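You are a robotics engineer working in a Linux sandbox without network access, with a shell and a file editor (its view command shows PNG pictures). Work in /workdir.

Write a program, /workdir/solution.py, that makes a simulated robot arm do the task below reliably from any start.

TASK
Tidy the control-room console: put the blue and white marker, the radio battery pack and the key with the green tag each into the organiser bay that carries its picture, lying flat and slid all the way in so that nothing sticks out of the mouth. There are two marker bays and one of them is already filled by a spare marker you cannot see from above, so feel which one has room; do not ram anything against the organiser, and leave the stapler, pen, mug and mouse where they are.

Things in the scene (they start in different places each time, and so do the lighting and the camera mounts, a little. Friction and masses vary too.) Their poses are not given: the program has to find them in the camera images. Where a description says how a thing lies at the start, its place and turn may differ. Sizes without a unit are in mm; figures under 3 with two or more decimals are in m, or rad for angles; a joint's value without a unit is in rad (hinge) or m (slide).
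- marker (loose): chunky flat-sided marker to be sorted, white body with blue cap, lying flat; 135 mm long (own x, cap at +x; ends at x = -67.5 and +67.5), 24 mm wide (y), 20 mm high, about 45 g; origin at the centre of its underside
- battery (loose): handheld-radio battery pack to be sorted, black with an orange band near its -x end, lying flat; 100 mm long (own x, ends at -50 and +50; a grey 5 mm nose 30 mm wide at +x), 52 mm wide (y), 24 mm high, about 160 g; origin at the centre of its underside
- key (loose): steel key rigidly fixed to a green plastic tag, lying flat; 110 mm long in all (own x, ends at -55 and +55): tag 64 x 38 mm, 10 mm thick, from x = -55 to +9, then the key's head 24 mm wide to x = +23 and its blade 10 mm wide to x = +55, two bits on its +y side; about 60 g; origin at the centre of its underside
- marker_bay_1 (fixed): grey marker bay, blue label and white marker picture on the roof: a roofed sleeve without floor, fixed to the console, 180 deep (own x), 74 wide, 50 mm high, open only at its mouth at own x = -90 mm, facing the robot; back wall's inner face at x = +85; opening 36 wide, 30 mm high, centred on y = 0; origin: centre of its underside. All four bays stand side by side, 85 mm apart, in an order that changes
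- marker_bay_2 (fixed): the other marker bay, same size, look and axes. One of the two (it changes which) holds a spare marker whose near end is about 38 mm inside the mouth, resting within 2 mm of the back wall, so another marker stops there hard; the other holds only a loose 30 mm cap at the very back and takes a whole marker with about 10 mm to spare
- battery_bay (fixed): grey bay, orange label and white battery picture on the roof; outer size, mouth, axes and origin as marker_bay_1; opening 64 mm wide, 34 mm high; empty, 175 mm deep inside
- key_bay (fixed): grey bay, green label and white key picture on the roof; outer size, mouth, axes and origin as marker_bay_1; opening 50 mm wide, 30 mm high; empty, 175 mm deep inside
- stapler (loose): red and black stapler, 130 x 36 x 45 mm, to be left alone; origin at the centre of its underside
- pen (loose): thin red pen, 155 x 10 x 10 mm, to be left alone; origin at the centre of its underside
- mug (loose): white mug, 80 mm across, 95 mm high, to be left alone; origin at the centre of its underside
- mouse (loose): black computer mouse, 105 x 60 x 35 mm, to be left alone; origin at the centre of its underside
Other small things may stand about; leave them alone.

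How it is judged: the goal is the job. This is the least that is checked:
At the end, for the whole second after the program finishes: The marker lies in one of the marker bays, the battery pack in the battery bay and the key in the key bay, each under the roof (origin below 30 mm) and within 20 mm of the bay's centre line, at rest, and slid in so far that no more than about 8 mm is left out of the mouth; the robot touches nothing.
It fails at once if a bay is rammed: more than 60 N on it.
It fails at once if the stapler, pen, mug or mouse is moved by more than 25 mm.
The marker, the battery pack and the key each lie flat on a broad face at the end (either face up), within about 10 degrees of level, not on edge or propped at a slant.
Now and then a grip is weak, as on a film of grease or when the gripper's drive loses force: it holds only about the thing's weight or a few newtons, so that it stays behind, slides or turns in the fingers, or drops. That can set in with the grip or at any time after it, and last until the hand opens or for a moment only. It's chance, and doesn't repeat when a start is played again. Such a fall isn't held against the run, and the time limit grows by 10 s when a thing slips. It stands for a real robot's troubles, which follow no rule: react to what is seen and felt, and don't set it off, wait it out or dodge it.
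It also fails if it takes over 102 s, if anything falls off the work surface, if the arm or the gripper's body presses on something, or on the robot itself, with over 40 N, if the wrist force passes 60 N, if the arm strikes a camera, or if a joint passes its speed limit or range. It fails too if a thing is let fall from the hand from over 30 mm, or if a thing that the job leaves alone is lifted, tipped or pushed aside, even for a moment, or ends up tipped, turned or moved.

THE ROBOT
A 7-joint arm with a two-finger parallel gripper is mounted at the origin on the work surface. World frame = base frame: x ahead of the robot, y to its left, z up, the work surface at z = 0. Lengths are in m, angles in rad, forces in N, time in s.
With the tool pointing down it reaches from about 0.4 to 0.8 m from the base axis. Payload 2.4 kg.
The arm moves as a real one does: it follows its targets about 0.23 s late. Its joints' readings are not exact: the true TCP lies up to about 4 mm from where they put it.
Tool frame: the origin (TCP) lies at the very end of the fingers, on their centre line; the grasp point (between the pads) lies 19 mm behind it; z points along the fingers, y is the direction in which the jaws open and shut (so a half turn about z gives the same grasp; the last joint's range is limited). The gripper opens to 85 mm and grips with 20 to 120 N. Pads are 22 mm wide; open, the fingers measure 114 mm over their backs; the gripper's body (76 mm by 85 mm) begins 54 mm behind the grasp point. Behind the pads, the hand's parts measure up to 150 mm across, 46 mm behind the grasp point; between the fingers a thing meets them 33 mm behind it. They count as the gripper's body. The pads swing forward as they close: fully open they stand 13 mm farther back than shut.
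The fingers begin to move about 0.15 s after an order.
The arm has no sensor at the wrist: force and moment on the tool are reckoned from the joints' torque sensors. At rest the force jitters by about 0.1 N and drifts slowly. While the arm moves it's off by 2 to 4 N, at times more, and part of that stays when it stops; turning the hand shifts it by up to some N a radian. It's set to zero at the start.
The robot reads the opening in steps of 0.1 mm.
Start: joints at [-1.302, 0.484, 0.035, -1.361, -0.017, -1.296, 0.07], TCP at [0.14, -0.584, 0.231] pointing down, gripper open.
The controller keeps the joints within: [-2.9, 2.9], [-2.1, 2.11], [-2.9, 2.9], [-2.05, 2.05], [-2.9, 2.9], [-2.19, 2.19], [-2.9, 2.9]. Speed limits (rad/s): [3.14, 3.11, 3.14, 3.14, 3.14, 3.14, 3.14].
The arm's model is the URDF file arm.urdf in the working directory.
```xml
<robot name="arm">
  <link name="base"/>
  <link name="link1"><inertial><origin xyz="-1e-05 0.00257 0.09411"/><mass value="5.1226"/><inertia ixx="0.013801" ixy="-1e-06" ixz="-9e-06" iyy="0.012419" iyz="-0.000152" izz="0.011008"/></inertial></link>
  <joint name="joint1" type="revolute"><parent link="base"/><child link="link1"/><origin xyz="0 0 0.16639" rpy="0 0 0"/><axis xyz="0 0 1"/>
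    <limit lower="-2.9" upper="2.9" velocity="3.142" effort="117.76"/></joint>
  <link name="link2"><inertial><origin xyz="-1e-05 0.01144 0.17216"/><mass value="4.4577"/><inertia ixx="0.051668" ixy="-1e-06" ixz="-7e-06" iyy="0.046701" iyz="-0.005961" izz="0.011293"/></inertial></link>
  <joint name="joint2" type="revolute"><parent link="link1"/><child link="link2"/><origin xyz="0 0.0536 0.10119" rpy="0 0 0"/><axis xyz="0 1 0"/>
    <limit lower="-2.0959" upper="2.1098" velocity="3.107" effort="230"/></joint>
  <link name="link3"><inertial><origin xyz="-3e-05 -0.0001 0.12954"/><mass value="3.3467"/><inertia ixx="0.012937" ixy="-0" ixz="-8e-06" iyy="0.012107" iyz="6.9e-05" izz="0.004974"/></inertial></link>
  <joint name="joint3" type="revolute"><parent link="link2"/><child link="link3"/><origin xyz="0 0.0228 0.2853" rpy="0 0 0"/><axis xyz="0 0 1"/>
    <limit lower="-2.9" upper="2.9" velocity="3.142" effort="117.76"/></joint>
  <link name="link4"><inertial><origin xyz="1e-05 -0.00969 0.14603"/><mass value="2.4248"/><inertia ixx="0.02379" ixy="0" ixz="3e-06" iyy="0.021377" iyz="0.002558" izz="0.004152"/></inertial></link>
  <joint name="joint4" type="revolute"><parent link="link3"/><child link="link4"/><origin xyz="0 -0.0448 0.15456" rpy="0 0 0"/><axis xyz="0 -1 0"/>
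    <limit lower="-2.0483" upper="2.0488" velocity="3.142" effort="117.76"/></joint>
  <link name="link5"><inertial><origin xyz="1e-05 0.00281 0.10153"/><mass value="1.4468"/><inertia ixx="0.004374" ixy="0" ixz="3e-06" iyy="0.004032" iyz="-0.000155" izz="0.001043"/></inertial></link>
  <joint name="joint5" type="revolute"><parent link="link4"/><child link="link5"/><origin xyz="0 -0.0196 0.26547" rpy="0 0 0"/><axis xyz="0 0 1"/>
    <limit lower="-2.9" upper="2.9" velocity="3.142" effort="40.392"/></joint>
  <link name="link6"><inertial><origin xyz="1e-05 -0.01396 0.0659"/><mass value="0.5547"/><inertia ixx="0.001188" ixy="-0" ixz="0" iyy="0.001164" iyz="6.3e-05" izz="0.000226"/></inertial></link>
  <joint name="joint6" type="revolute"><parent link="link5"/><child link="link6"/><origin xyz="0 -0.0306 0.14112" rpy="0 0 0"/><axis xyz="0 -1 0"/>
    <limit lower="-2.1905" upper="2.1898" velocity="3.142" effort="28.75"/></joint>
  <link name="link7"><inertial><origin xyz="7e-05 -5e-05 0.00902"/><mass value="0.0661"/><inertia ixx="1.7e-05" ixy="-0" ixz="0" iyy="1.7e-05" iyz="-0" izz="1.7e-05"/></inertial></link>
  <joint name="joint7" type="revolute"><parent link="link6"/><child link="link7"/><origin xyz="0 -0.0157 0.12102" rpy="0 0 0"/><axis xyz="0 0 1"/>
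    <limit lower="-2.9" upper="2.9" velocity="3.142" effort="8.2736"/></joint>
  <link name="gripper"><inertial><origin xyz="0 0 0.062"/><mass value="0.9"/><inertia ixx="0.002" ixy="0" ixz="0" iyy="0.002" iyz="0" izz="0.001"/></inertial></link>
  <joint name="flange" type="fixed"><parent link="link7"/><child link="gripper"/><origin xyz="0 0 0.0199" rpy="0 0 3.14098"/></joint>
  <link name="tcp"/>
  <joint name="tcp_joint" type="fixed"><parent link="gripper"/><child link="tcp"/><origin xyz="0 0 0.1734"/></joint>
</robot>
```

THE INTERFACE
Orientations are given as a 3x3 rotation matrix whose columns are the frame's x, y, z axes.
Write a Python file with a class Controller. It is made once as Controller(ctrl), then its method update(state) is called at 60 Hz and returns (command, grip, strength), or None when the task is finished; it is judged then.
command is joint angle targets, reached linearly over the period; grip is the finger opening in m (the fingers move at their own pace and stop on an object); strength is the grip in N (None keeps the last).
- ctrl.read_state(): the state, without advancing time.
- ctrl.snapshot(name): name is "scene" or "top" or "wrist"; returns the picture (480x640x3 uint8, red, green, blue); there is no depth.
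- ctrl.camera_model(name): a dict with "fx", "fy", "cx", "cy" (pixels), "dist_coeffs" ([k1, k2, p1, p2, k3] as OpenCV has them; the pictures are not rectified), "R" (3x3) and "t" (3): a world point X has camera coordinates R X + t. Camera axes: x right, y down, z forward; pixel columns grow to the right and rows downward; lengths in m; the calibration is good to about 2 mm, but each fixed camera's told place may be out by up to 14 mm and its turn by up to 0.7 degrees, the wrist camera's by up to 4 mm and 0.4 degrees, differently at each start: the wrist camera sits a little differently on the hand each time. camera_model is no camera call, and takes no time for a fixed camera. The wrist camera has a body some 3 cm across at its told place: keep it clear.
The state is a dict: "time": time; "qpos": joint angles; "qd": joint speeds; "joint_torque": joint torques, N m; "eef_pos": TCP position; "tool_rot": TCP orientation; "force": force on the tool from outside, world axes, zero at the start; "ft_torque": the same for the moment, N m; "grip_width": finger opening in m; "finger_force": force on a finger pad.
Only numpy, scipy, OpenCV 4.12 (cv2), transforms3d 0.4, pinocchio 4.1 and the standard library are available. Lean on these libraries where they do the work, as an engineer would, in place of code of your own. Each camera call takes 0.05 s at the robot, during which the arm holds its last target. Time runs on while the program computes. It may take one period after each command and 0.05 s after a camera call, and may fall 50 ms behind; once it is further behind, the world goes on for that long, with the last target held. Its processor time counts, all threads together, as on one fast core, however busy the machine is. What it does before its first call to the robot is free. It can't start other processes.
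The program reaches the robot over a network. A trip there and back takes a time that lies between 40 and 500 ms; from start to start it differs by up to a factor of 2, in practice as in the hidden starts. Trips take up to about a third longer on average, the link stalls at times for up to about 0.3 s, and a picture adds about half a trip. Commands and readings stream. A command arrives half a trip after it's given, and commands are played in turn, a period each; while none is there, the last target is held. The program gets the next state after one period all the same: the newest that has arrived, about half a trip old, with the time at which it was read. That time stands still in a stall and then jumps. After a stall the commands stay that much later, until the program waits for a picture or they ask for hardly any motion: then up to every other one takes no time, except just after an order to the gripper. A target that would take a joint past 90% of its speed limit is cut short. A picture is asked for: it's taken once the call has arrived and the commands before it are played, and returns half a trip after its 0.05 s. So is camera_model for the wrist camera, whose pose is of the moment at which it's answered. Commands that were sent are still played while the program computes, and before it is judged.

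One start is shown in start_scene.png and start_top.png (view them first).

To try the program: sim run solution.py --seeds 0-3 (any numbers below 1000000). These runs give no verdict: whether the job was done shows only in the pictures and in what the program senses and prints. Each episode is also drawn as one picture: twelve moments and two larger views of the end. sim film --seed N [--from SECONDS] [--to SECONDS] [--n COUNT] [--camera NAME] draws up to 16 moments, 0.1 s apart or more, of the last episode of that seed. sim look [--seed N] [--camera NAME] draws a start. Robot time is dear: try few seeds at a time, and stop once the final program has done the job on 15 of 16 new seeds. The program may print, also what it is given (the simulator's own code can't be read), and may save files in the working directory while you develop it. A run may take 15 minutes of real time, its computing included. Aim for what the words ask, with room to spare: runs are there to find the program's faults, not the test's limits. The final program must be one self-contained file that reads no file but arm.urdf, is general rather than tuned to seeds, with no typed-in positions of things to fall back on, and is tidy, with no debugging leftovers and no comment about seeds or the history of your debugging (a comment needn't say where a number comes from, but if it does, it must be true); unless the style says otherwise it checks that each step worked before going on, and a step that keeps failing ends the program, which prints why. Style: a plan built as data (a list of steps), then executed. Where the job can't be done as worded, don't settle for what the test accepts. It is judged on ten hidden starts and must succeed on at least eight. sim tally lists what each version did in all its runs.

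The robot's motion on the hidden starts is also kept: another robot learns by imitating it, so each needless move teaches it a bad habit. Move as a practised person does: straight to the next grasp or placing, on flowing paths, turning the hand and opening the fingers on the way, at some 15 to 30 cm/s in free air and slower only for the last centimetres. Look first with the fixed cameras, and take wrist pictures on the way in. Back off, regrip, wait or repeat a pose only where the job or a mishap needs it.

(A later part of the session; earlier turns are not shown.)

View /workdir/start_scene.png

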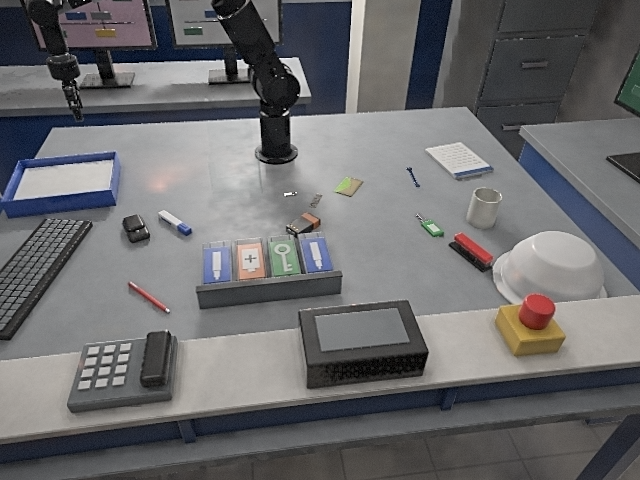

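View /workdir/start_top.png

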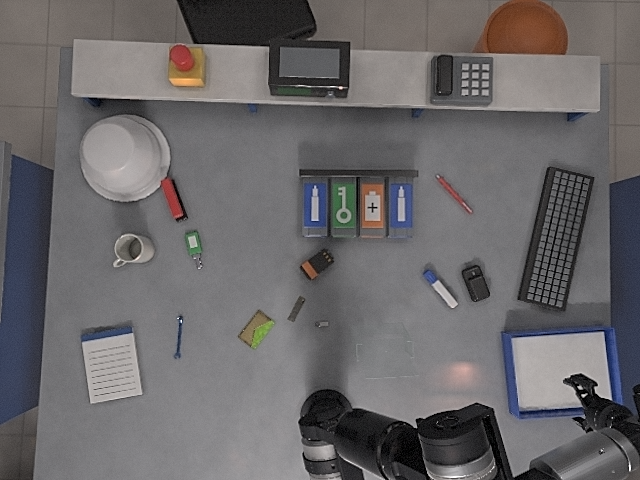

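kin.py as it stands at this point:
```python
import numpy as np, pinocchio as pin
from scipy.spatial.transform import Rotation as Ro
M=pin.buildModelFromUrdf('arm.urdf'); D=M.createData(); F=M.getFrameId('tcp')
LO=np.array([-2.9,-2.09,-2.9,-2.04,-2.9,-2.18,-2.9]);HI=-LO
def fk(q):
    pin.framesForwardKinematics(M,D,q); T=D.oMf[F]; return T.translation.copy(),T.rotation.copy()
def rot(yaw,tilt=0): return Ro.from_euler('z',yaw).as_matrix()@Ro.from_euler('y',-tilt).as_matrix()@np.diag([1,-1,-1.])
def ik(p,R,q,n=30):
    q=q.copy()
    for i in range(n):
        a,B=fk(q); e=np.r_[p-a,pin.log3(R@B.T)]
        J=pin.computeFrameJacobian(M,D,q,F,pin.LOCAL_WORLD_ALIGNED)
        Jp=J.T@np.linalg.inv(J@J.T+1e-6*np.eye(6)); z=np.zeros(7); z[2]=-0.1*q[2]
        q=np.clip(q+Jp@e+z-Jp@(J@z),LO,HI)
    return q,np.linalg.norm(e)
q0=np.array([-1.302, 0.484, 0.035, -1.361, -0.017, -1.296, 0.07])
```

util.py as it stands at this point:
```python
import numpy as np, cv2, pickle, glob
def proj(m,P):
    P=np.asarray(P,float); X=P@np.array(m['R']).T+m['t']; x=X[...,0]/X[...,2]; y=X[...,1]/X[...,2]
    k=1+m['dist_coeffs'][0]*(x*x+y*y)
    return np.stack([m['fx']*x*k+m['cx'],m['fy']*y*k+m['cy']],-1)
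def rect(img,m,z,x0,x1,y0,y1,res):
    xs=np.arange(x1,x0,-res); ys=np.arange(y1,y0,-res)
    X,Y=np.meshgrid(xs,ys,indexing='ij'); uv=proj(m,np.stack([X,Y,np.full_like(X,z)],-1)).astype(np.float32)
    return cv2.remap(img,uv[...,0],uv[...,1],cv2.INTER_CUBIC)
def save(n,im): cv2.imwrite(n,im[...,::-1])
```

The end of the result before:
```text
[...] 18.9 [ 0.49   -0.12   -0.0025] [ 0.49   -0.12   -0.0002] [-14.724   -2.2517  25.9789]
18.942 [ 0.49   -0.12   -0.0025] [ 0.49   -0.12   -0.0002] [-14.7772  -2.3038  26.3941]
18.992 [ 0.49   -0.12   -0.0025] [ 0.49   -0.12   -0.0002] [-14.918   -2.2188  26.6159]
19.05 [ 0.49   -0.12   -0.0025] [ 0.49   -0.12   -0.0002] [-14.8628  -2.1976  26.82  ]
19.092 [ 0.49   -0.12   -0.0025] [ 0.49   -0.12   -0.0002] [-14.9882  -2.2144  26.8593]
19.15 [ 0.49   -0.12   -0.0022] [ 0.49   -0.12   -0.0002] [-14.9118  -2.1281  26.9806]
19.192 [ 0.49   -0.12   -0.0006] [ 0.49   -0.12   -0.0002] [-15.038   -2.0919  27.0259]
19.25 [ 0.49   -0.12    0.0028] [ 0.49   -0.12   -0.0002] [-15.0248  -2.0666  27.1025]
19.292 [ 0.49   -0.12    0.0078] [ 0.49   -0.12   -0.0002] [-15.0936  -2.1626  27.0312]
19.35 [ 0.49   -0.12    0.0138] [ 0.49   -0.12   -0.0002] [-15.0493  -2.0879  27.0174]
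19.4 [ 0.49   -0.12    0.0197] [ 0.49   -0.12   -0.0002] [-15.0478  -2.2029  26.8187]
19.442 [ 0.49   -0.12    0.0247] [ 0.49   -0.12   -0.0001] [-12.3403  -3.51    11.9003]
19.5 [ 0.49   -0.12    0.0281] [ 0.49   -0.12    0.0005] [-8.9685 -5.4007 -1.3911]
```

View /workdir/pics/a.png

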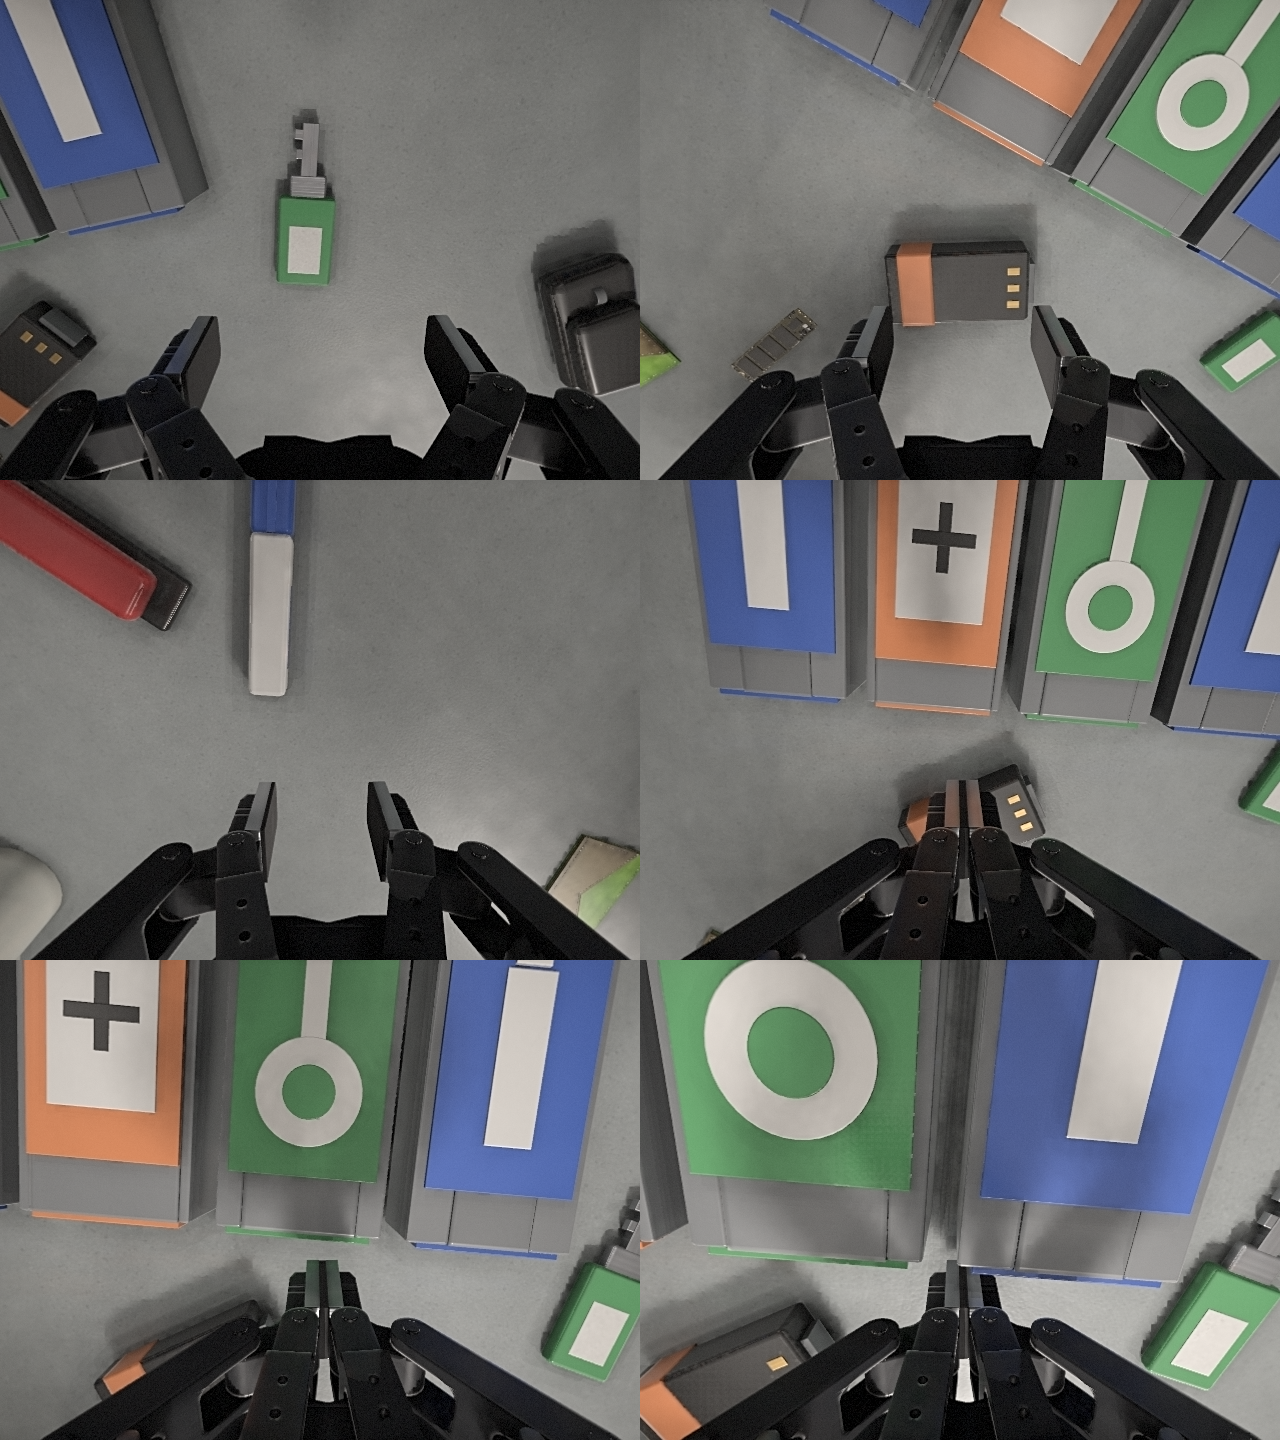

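```bash
cd /workdir; cat > t1.py <<'E'
from kin import *
from util import *
np.set_printoptions(precision=3,suppress=True,linewidth=160)
def ik6(p,R,q):
    q=q.copy(); idx=[0,1,3,4,5,6]
    for i in range(40):
        a,B=fk(q); e=np.r_[p-a,pin.log3(R@B.T)]
        J=pin.computeFrameJacobian(M,D,q,F,pin.LOCAL_WORLD_ALIGNED)[:,idx]
        d=np.linalg.solve(J.T@J+1e-6*np.eye(6),J.T@e); q[idx]+=d*min(1,0.3/max(abs(d).max(),1e-9))
    return q,np.linalg.norm(e)
for t in [0,20,25]:
  for q3 in [-0.9,-0.6,-0.3,0,0.3,0.6,0.9]:
    q=q0.copy();q[0]=0;q[2]=q3
    for x in np.arange(0.7,0.3,-0.002):
        q,e=ik6(np.array([x,0,0.005]),rot(0,np.radians(t)),q)
        if e>1e-4 or q[3]<-2.02: break
    print(t,q3,round(x,3),q)
L,P=pickle.load(open('data/ex.pkl','rb'))
from scipy.optimize import least_squares
from scipy import signal
for a,b in [(20,200),(205,325),(335,480),(485,640)]:
    S=L[a:b]; t=np.array([s[0]['time'] for s in S]); y=np.array([s[0]['qpos'][0] for s in S]); u=np.array([s[1][0] for s in S])
    tt=np.arange(len(S))/60; t0=np.median(t-tt)
    def f(p):
        _,yy,_=signal.lsim(([1],[p[1],p[2],1]),u-u[0],tt); return np.interp(t-t0-p[0],tt,yy)+u[0]-y
    r=least_squares(f,[0.1,0.01,0.2]); print(r.x,np.std(r.fun))
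W=[p for p in P if p['n']=='wrist']
for p in W: print(p['st']['grip_width'],p['st']['eef_pos'])
save('pics/a.png',np.vstack([np.hstack([rect(W[4]['im'],W[4]['m'],0.05,0.5,0.65,-0.15,0.15,0.0004),rect(W[5]['im'],W[5]['m'],0.05,0.5,0.65,-0.22,0.08,0.0004)])]+[np.hstack([cv2.resize((255*(W[i]['im'][280:480,130:505]/255)**0.5).astype(np.uint8),None,fx=2,fy=2,interpolation=cv2.INTER_CUBIC) for i in j]) for j in [(0,1),(3,5)]]))
E
python3 t1.py
```

View /workdir/pics/a.png

```text
0 -0.9 0.368 [ 0.763  0.813 -0.9   -2.023  0.934 -0.786 -0.712]
0 -0.6 0.392 [ 0.562  0.641 -0.6   -2.021  0.588 -0.655 -0.425]
0 -0.3 0.42 [ 0.326  0.549 -0.3   -2.021  0.273 -0.61  -0.157]
0 0 0.448 [ 0.077  0.506  0.    -2.024 -0.    -0.611  0.077]
0 0.3 0.476 [-0.172  0.503  0.3   -2.025 -0.239 -0.647  0.285]
0 0.6 0.502 [-0.411  0.538  0.6   -2.024 -0.458 -0.713  0.478]
0 0.9 0.524 [-0.633  0.62   0.9   -2.025 -0.671 -0.821  0.661]
20 -0.9 0.468 [ 0.725  0.828 -0.9   -2.024  1.406 -0.575 -1.121]
20 -0.6 0.486 [ 0.531  0.658 -0.6   -2.023  1.069 -0.366 -0.882]
20 -0.3 0.518 [ 0.316  0.578 -0.3   -2.021  0.561 -0.248 -0.432]
20 0 0.562 [ 0.075  0.555  0.    -2.024 -0.12  -0.216  0.188]
20 0.3 0.602 [-0.188  0.569  0.3   -2.02  -0.677 -0.278  0.667]
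20 0.6 0.626 [-0.436  0.611  0.6   -2.025 -1.005 -0.4    0.921]
20 0.9 0.644 [-0.656  0.706  0.9   -2.024 -1.212 -0.575  1.05 ]
25 -0.9 0.494 [ 0.704  0.848 -0.9   -2.021  1.595 -0.558 -1.293]
25 -0.6 0.508 [ 0.503  0.672 -0.6   -2.022  1.34  -0.328 -1.16 ]
25 -0.3 0.534 [ 0.298  0.587 -0.3   -2.022  0.856 -0.172 -0.737]
25 0 0.596 [ 0.07   0.589  0.    -2.021 -0.297 -0.101  0.359]
25 0.3 0.636 [-0.215  0.605  0.3   -2.026 -1.085 -0.189  1.037]
25 0.6 0.656 [-0.456  0.648  0.6   -2.026 -1.305 -0.345  1.176]
25 0.9 0.672 [-0.669  0.746  0.9   -2.023 -1.428 -0.541  1.212]
[0.183 0.004 0.152] 0.005911301272012004
[0.192 0.004 0.144] 0.00807091214779592
[0.232 0.    0.106] 0.01223213685851809
[0.242 0.004 0.153] 0.0035464784100788863
0.08540999999999999 [ 0.14  -0.583  0.231]
0.08502 [ 0.45 -0.25  0.1 ]
0.060059999999999995 [ 0.45 -0.    0.1 ]
0.04004 [0.46 0.39 0.1 ]
0.0 [0.5 0.  0.1]
0.0 [ 0.5  -0.08  0.05]
0.0 [ 0.49  -0.12   0.012]
scipy/optimize/_lsq/trf.py:527: RuntimeWarning: overflow encountered in dot
  cost_new = 0.5 * np.dot(f_new, f_new)
scipy/signal/_ltisys.py:1970: RuntimeWarning: overflow encountered in matmul
  xout[i] = xout[i-1] @ Ad + U[i-1] @ Bd0 + U[i] @ Bd1
scipy/signal/_ltisys.py:1972: RuntimeWarning: overflow encountered in matmul
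  yout = squeeze(xout @ C.T) + squeeze(U @ D.T)
scipy/signal/_ltisys.py:1972: RuntimeWarning: invalid value encountered in matmul
  yout = squeeze(xout @ C.T) + squeeze(U @ D.T)
scipy/linalg/_matfuncs.py:389: RuntimeWarning: overflow encountered in matmul
  eAw = eAw @ eAw
scipy/signal/_ltisys.py:1968: RuntimeWarning: invalid value encountered in subtract
  Bd0 = expMT[n_states:n_states + n_inputs, :n_states] - Bd1
scipy/signal/_ltisys.py:1970: RuntimeWarning: invalid value encountered in matmul
  xout[i] = xout[i-1] @ Ad + U[i-1] @ Bd0 + U[i] @ Bd1
scipy/linalg/_matfuncs.py:389: RuntimeWarning: invalid value encountered in matmul
  eAw = eAw @ eAw
```

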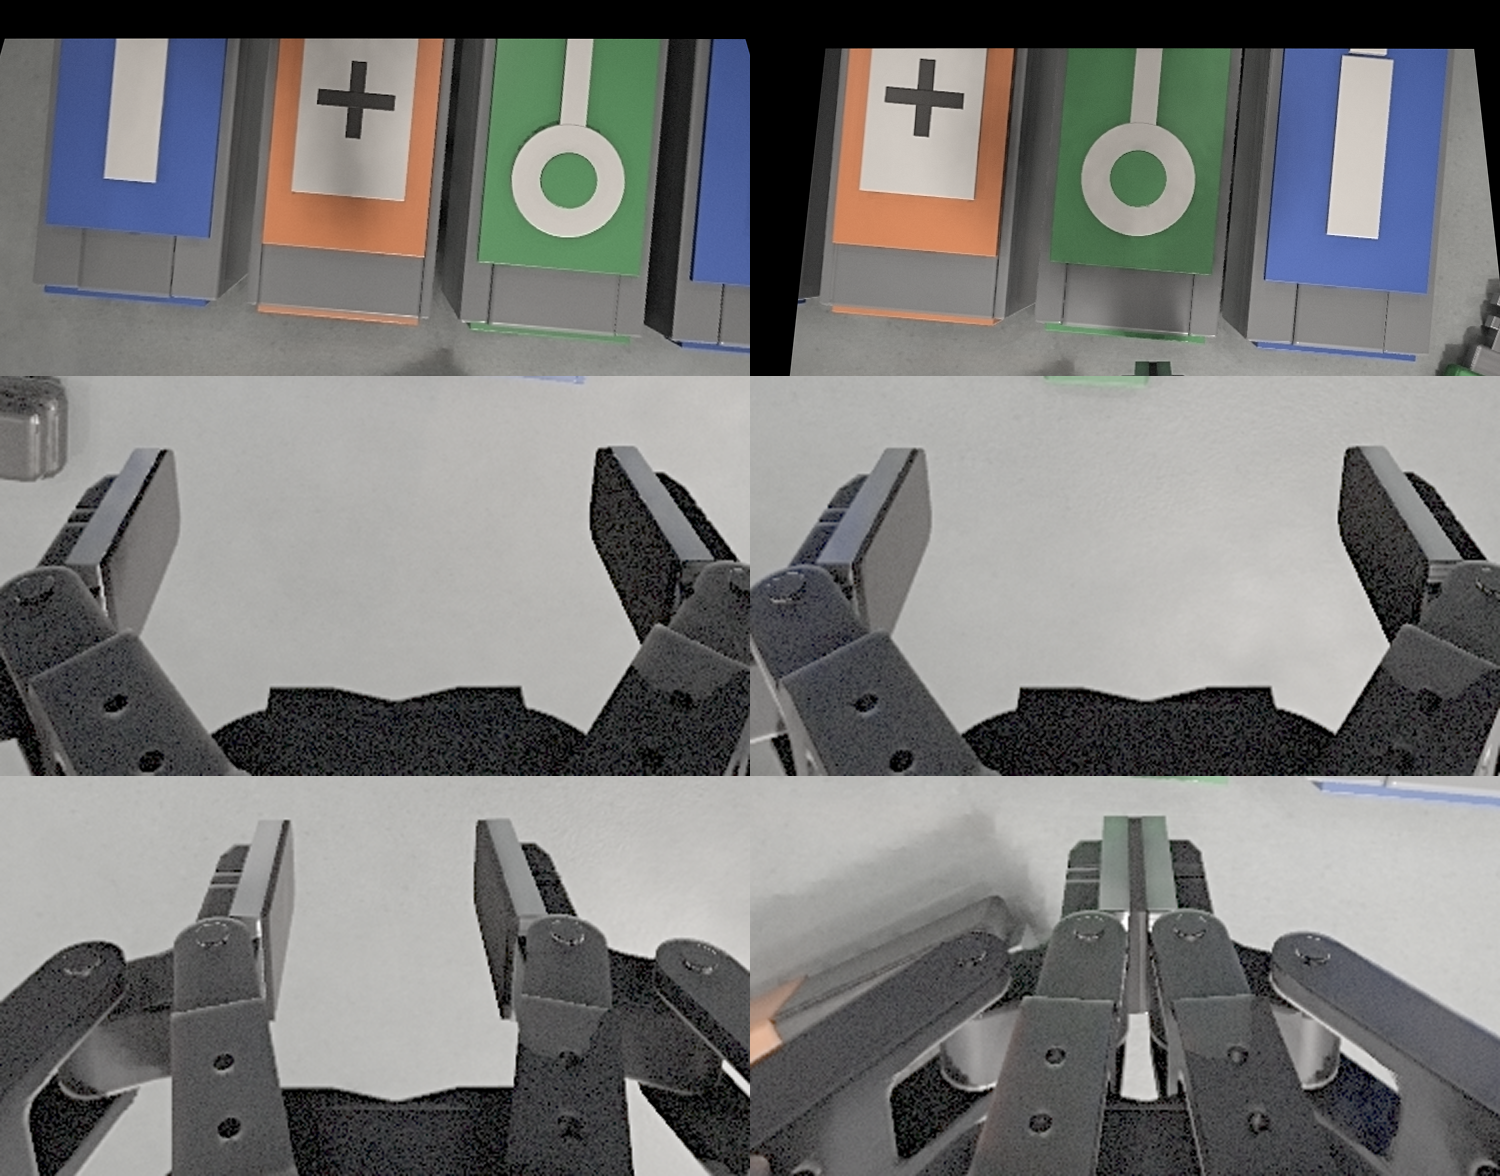

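```bash
cd /workdir; for s in $(seq 20 35); do sim look --seed $s --camera wrist; done >/dev/null; ls pics | wc -l
cat > t2.py <<'E'
from util import *
from scipy.optimize import least_squares
np.set_printoptions(precision=4,suppress=True,linewidth=160)
L,P=pickle.load(open('data/ex.pkl','rb')); W=[p for p in P if p['n']=='wrist']
p=W[0]; Rt=p['st']['tool_rot']; Rc=np.array(p['m']['R'])@Rt; c0=Rt.T@(-np.array(p['m']['R']).T@p['m']['t']-p['st']['eef_pos'])
def back(w): return 0.0572-np.sqrt(0.0575**2-(w/2-0.0055)**2)
def cal(im,w,show=False):
    g=im.astype(np.float32).mean(2); z=-back(w); pts=[];out=[];grp=[]
    for s in (-1,1):
        y=s*w/2
        for x in np.linspace(-.008,.008,12): pts.append([x,y,z]); out.append([0,0,1]);grp.append(0)
        for d in np.linspace(.004,.022,12): pts.append([-.011,y,z-d]); out.append([-1,0,0]);grp.append(1)
        for d in np.linspace(.001,.005,5): pts.append([.011,y+s*d,z]); out.append([0,0,1]);grp.append(2)
    pts=np.array(pts);grp=np.array(grp); tan=np.array([[1,0,0],[0,0,1],[0,1,0]])[grp]
    def pr(d,X): m=dict(p['m']); m['R']=Rc; m['t']=-Rc@(c0+d); return proj(m,X)
    d=np.zeros(3)
    for R in (16,6,3):
        uv=pr(d,pts); t=pr(d,pts+tan*1e-4)-uv; n=np.c_[-t[:,1],t[:,0]]; n/=np.linalg.norm(n,axis=1)[:,None]
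        n*=np.sign(((pr(d,pts+np.array(out)*1e-4)-uv)*n).sum(1))[:,None]
        s=np.arange(-R,R+.1,.5); S=(uv[:,None]+n[:,None]*s[None,:,None]).astype(np.float32)
        pf=cv2.remap(g,S[...,0],S[...,1],cv2.INTER_LINEAR); gr=pf[:,2:]-pf[:,:-2]; k=gr[:,1:-1].argmax(1)+1; i=np.arange(len(k))
        a,b,c=gr[i,k-1],gr[i,k],gr[i,k+1]; off=s[k+1]+.5*np.clip(.5*(a-c)/(a-2*b+c-1e-6),-1,1); tg=uv+n*off[:,None]
        r=least_squares(lambda d:((pr(d,pts)-tg)*n).sum(1),d,loss='cauchy',f_scale=R/6,x_scale=1e-3); d=r.x
    return d,np.array([np.median(r.fun[grp==k]) for k in range(3)]),np.median(abs(r.fun))
if __name__=='__main__':
    print(c0)
    for q in W[:4]: print(q['st']['grip_width'],*cal(q['im'],q['st']['grip_width']))
    A=[]
    for i in range(18,34):
        r=cal(cv2.imread('pics/look_%d.png'%i)[...,::-1],0.0854); A.append(r[0]); print(*r,np.linalg.norm(r[0]))
    print(np.mean(A,0),np.std(A,0))
    d=cal(W[1]['im'],0.085)[0]
    def mm(q):
        m=dict(q['m']); m['t']=m['t']-np.array(m['R'])@(q['st']['tool_rot']@d); return m
    r=0.00025
    save('pics/a.png',np.hstack([rect(W[1]['im'],mm(W[1]),0.01,0.42,0.58,-0.31,-0.21,r),rect(W[2]['im'],mm(W[2]),0.024,0.38,0.54,-0.07,0.07,r),rect(W[3]['im'],mm(W[3]),0.02,0.47,0.63,0.34,0.44,r)]))
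E
python3 t2.py
```

View /workdir/pics/a.png

```text
36
[ 0.0815 -0.0013 -0.143 ]
0.08540999999999999 [ 0.0017 -0.001   0.0021] [-0.0442 -0.0019  0.0511] 0.25550403938624056
0.08502 [ 0.0016 -0.001   0.0019] [ 0.0662 -0.0945  0.228 ] 0.24741119151027535
0.060059999999999995 [ 0.0017 -0.001   0.0024] [-0.1968  0.1365  3.724 ] 0.3288654555035997
0.04004 [ 0.0032 -0.0008  0.0035] [-0.2595  0.7411  0.2564] 0.3906961291809796
[-0.0008  0.0002  0.0024] [ 0.0189 -0.0029  0.3053] 0.1506229274380339 0.0025075992659892277
[-0.0017  0.0002  0.0017] [ 0.0802 -0.032  -0.0538] 0.16369534288687396 0.0023806617046737005
[ 0.0012 -0.0002 -0.0004] [ 0.0391 -0.0122  0.1432] 0.15549926958008606 0.0012791871642776735
[0.0003 0.     0.0041] [ 0.0191 -0.0085  0.3424] 0.31444537806145967 0.004069695495455158
[-0.0033  0.0033 -0.0007] [-0.067   0.0136  0.4331] 0.18601667963085367 0.004730612728732763
[0.0011 0.0028 0.001 ] [ 0.0139 -0.0579 -0.1169] 0.17764420954136484 0.003164265622137785
[0.0026 0.0012 0.0017] [ 0.1162 -0.1138 -0.2765] 0.18859842000539645 0.0033194566797359977
[-0.0006 -0.002  -0.0008] [ 0.0415 -0.0879 -0.2824] 0.21257082524049065 0.002239610063190134
[-0.0023  0.0021 -0.0009] [ 0.0608 -0.1119 -0.5331] 0.25634694342545783 0.003228576877463758
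[ 0.0017 -0.0001  0.0027] [-0.0471  0.0029  0.2965] 0.22090075225802333 0.0032154866843870627
[ 0.0018  0.0003 -0.001 ] [ 0.0283 -0.1061 -0.1358] 0.19749788562901 0.0020559558703844272
[-0.0025 -0.0024  0.0012] [-0.064   0.0811  1.8198] 0.4343892206607744 0.0036824882052119276
[-0.0008  0.0009  0.0023] [ 0.0141 -0.0181 -0.1753] 0.20884763758455402 0.0026438346604522223
[-0.0039  0.0003 -0.    ] [-0.0742 -0.0066  0.1158] 0.23154858377818194 0.003943661800353426
[0.0019 0.0019 0.0014] [-0.0696 -0.0203 -0.3297] 0.2159590536191326 0.003085546255005344
[ 0.0021 -0.0005 -0.0019] [ 0.0744 -0.0781 -0.5532] 0.20438889499530746 0.0028524754993531362
[-0.0002  0.0005  0.0008] [0.002  0.0015 0.0016]
Traceback (most recent call last):
  File "/workdir/t2.py", line 36, in <module>
    save('pics/a.png',np.hstack([rect(W[1]['im'],mm(W[1]),0.01,0.42,0.58,-0.31,-0.21,r),rect(W[2]['im'],mm(W[2]),0.024,0.38,0.54,-0.07,0.07,r),rect(W[3]['im'],mm(W[3]),0.02,0.47,0.63,0.34,0.44,r)]))
                      ~~~~~~~~~^^^^^^^^^^^^^^^^^^^^^^^^^^^^^^^^^^^^^^^^^^^^^^^^^^^^^^^^^^^^^^^^^^^^^^^^^^^^^^^^^^^^^^^^^^^^^^^^^^^^^^^^^^^^^^^^^^^^^^^^^^^^^^^^^^^^^^^^^^^^^^^^^^^^^^^^^^^^^^^^^^^^^^
ValueError: all the input array dimensions except for the concatenation axis must match exactly, but along dimension 0, the array at index 0 has size 640 and the array at index 1 has size 641
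```

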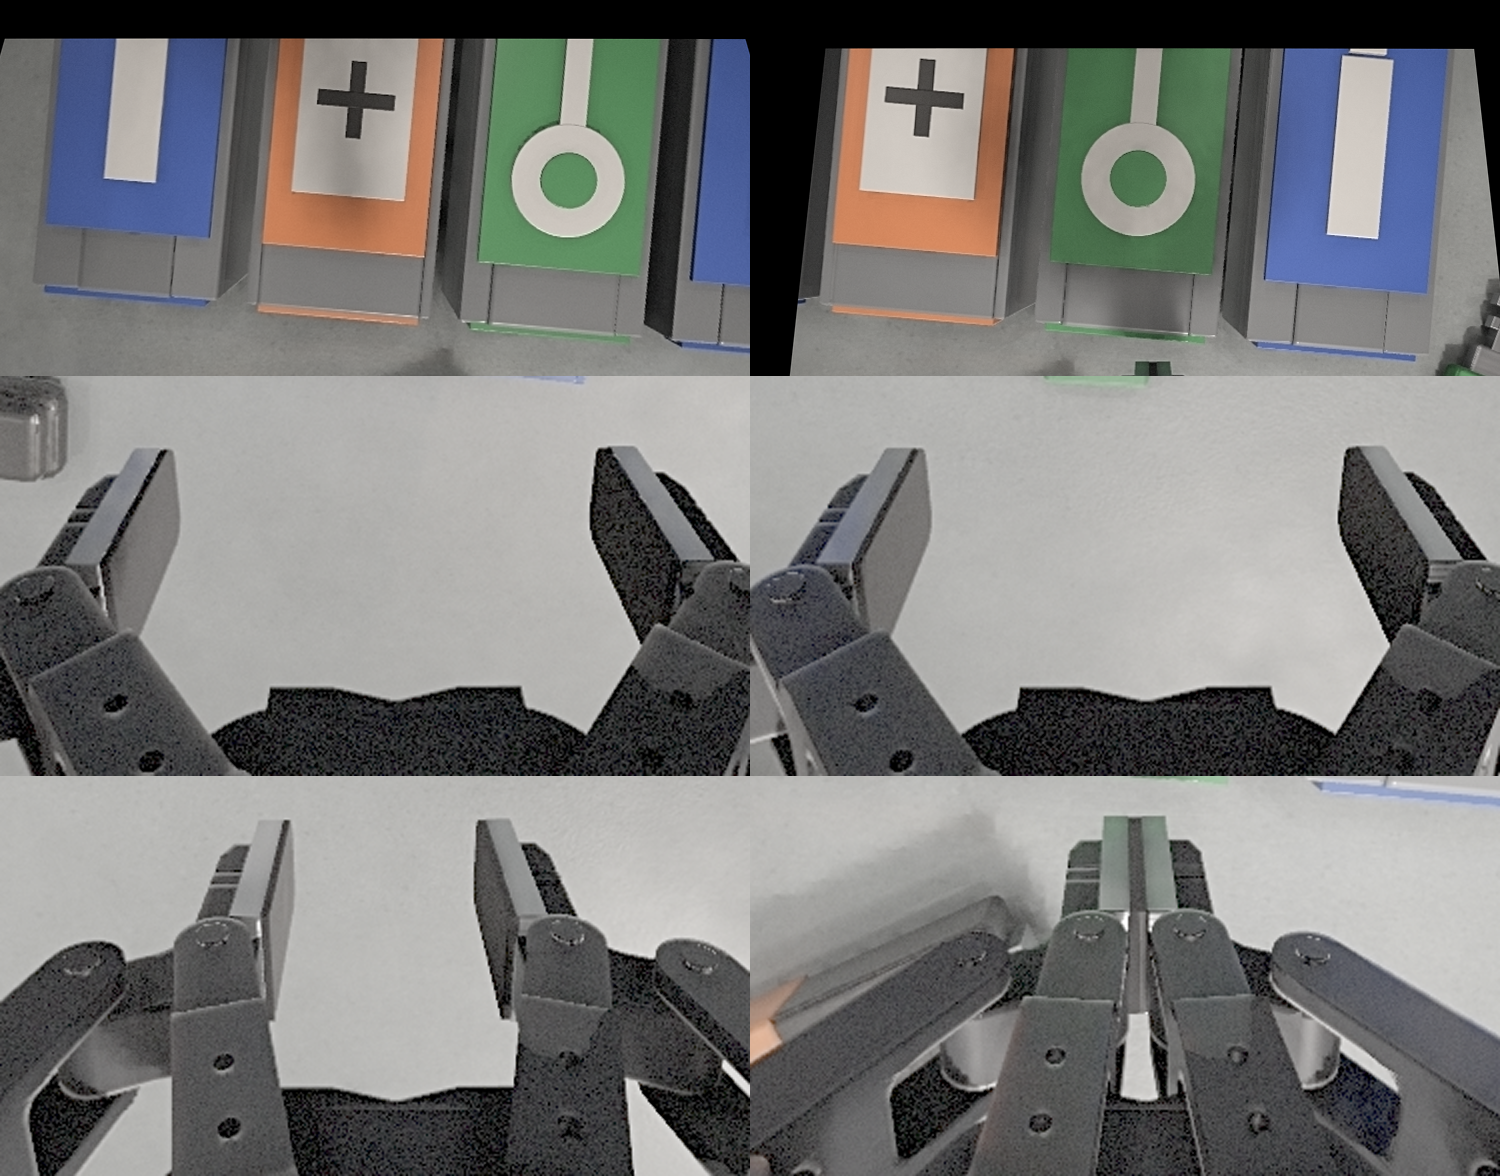

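```bash
cd /workdir; cat > t3.py <<'E'
from t2 import *
d=cal(W[1]['im'],0.085)[0]
def mm(q):
    m=dict(q['m']); m['t']=m['t']-np.array(m['R'])@(q['st']['tool_rot']@d); return m
def R2(q,z,c,yaw):
    a,b=np.meshgrid(np.arange(320,-320,-1)*.00025,np.arange(200,-200,-1)*.00025,indexing='ij')
    X=np.stack([c[0]+a*np.cos(yaw)-b*np.sin(yaw),c[1]+a*np.sin(yaw)+b*np.cos(yaw),a*0+z],-1)
    uv=proj(mm(q),X).astype(np.float32); return cv2.remap(q['im'],uv[...,0],uv[...,1],cv2.INTER_CUBIC)
save('pics/a.png',np.vstack([np.hstack([R2(W[1],.01,(.505,-.258),-.33),R2(W[2],.024,(.46,0),.4-1.55),R2(W[3],.02,(.555,.395),-.3)]),np.hstack([R2(W[4],.0505,(.6,y),-.083) for y in (.09,0.005,-.08)])]))
E
python3 t3.py
```

View /workdir/pics/a.png

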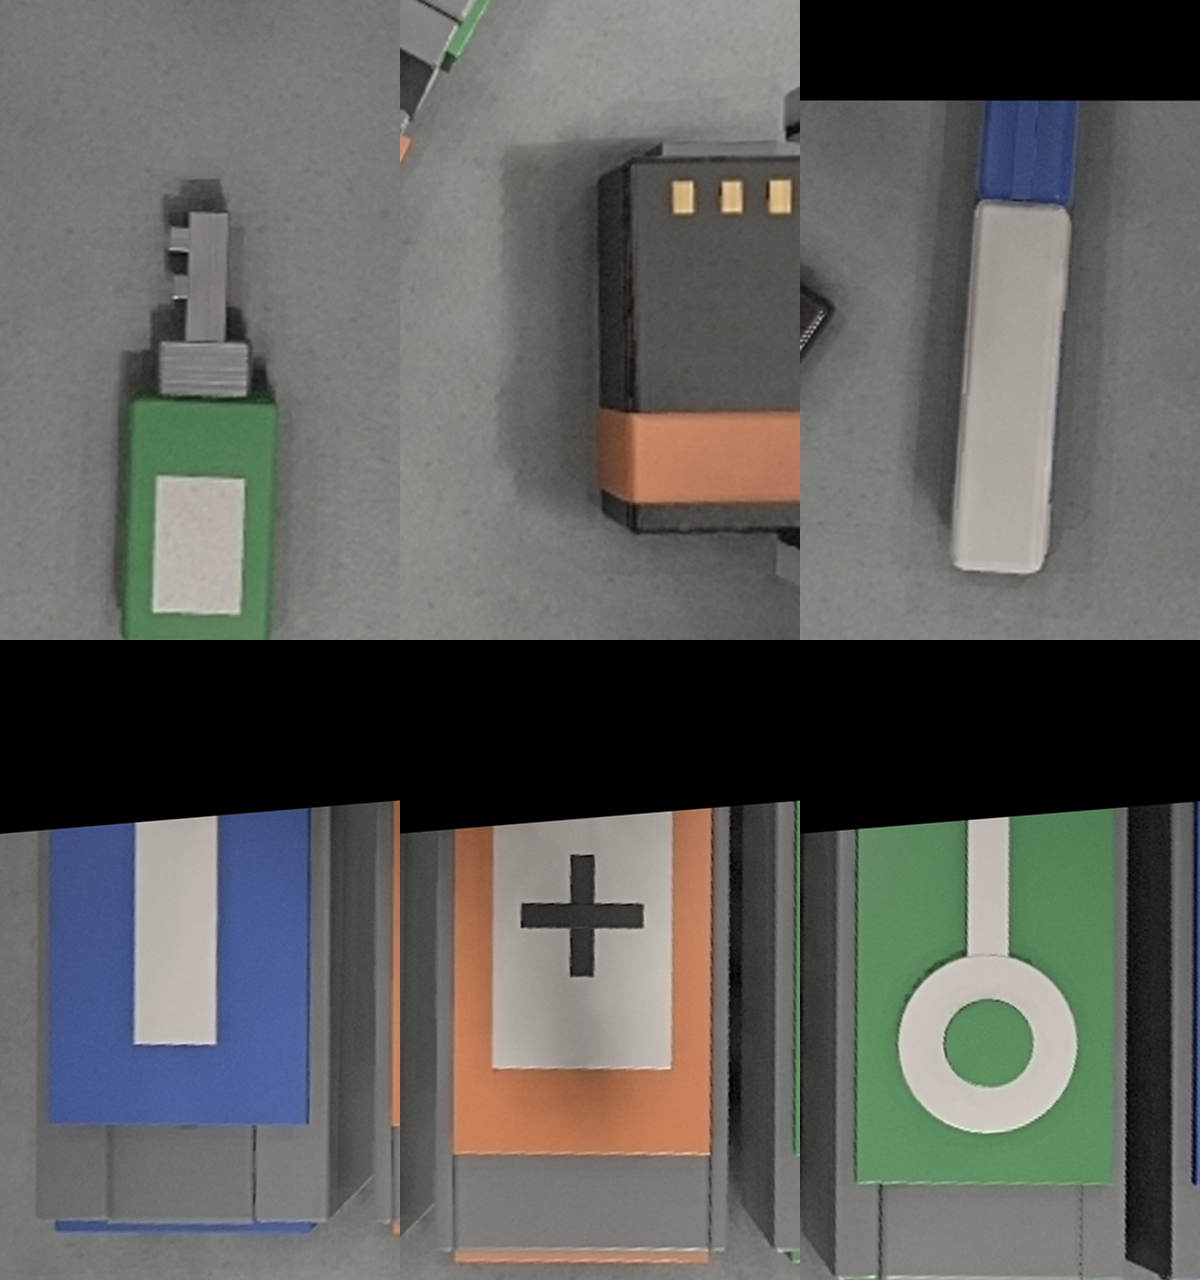

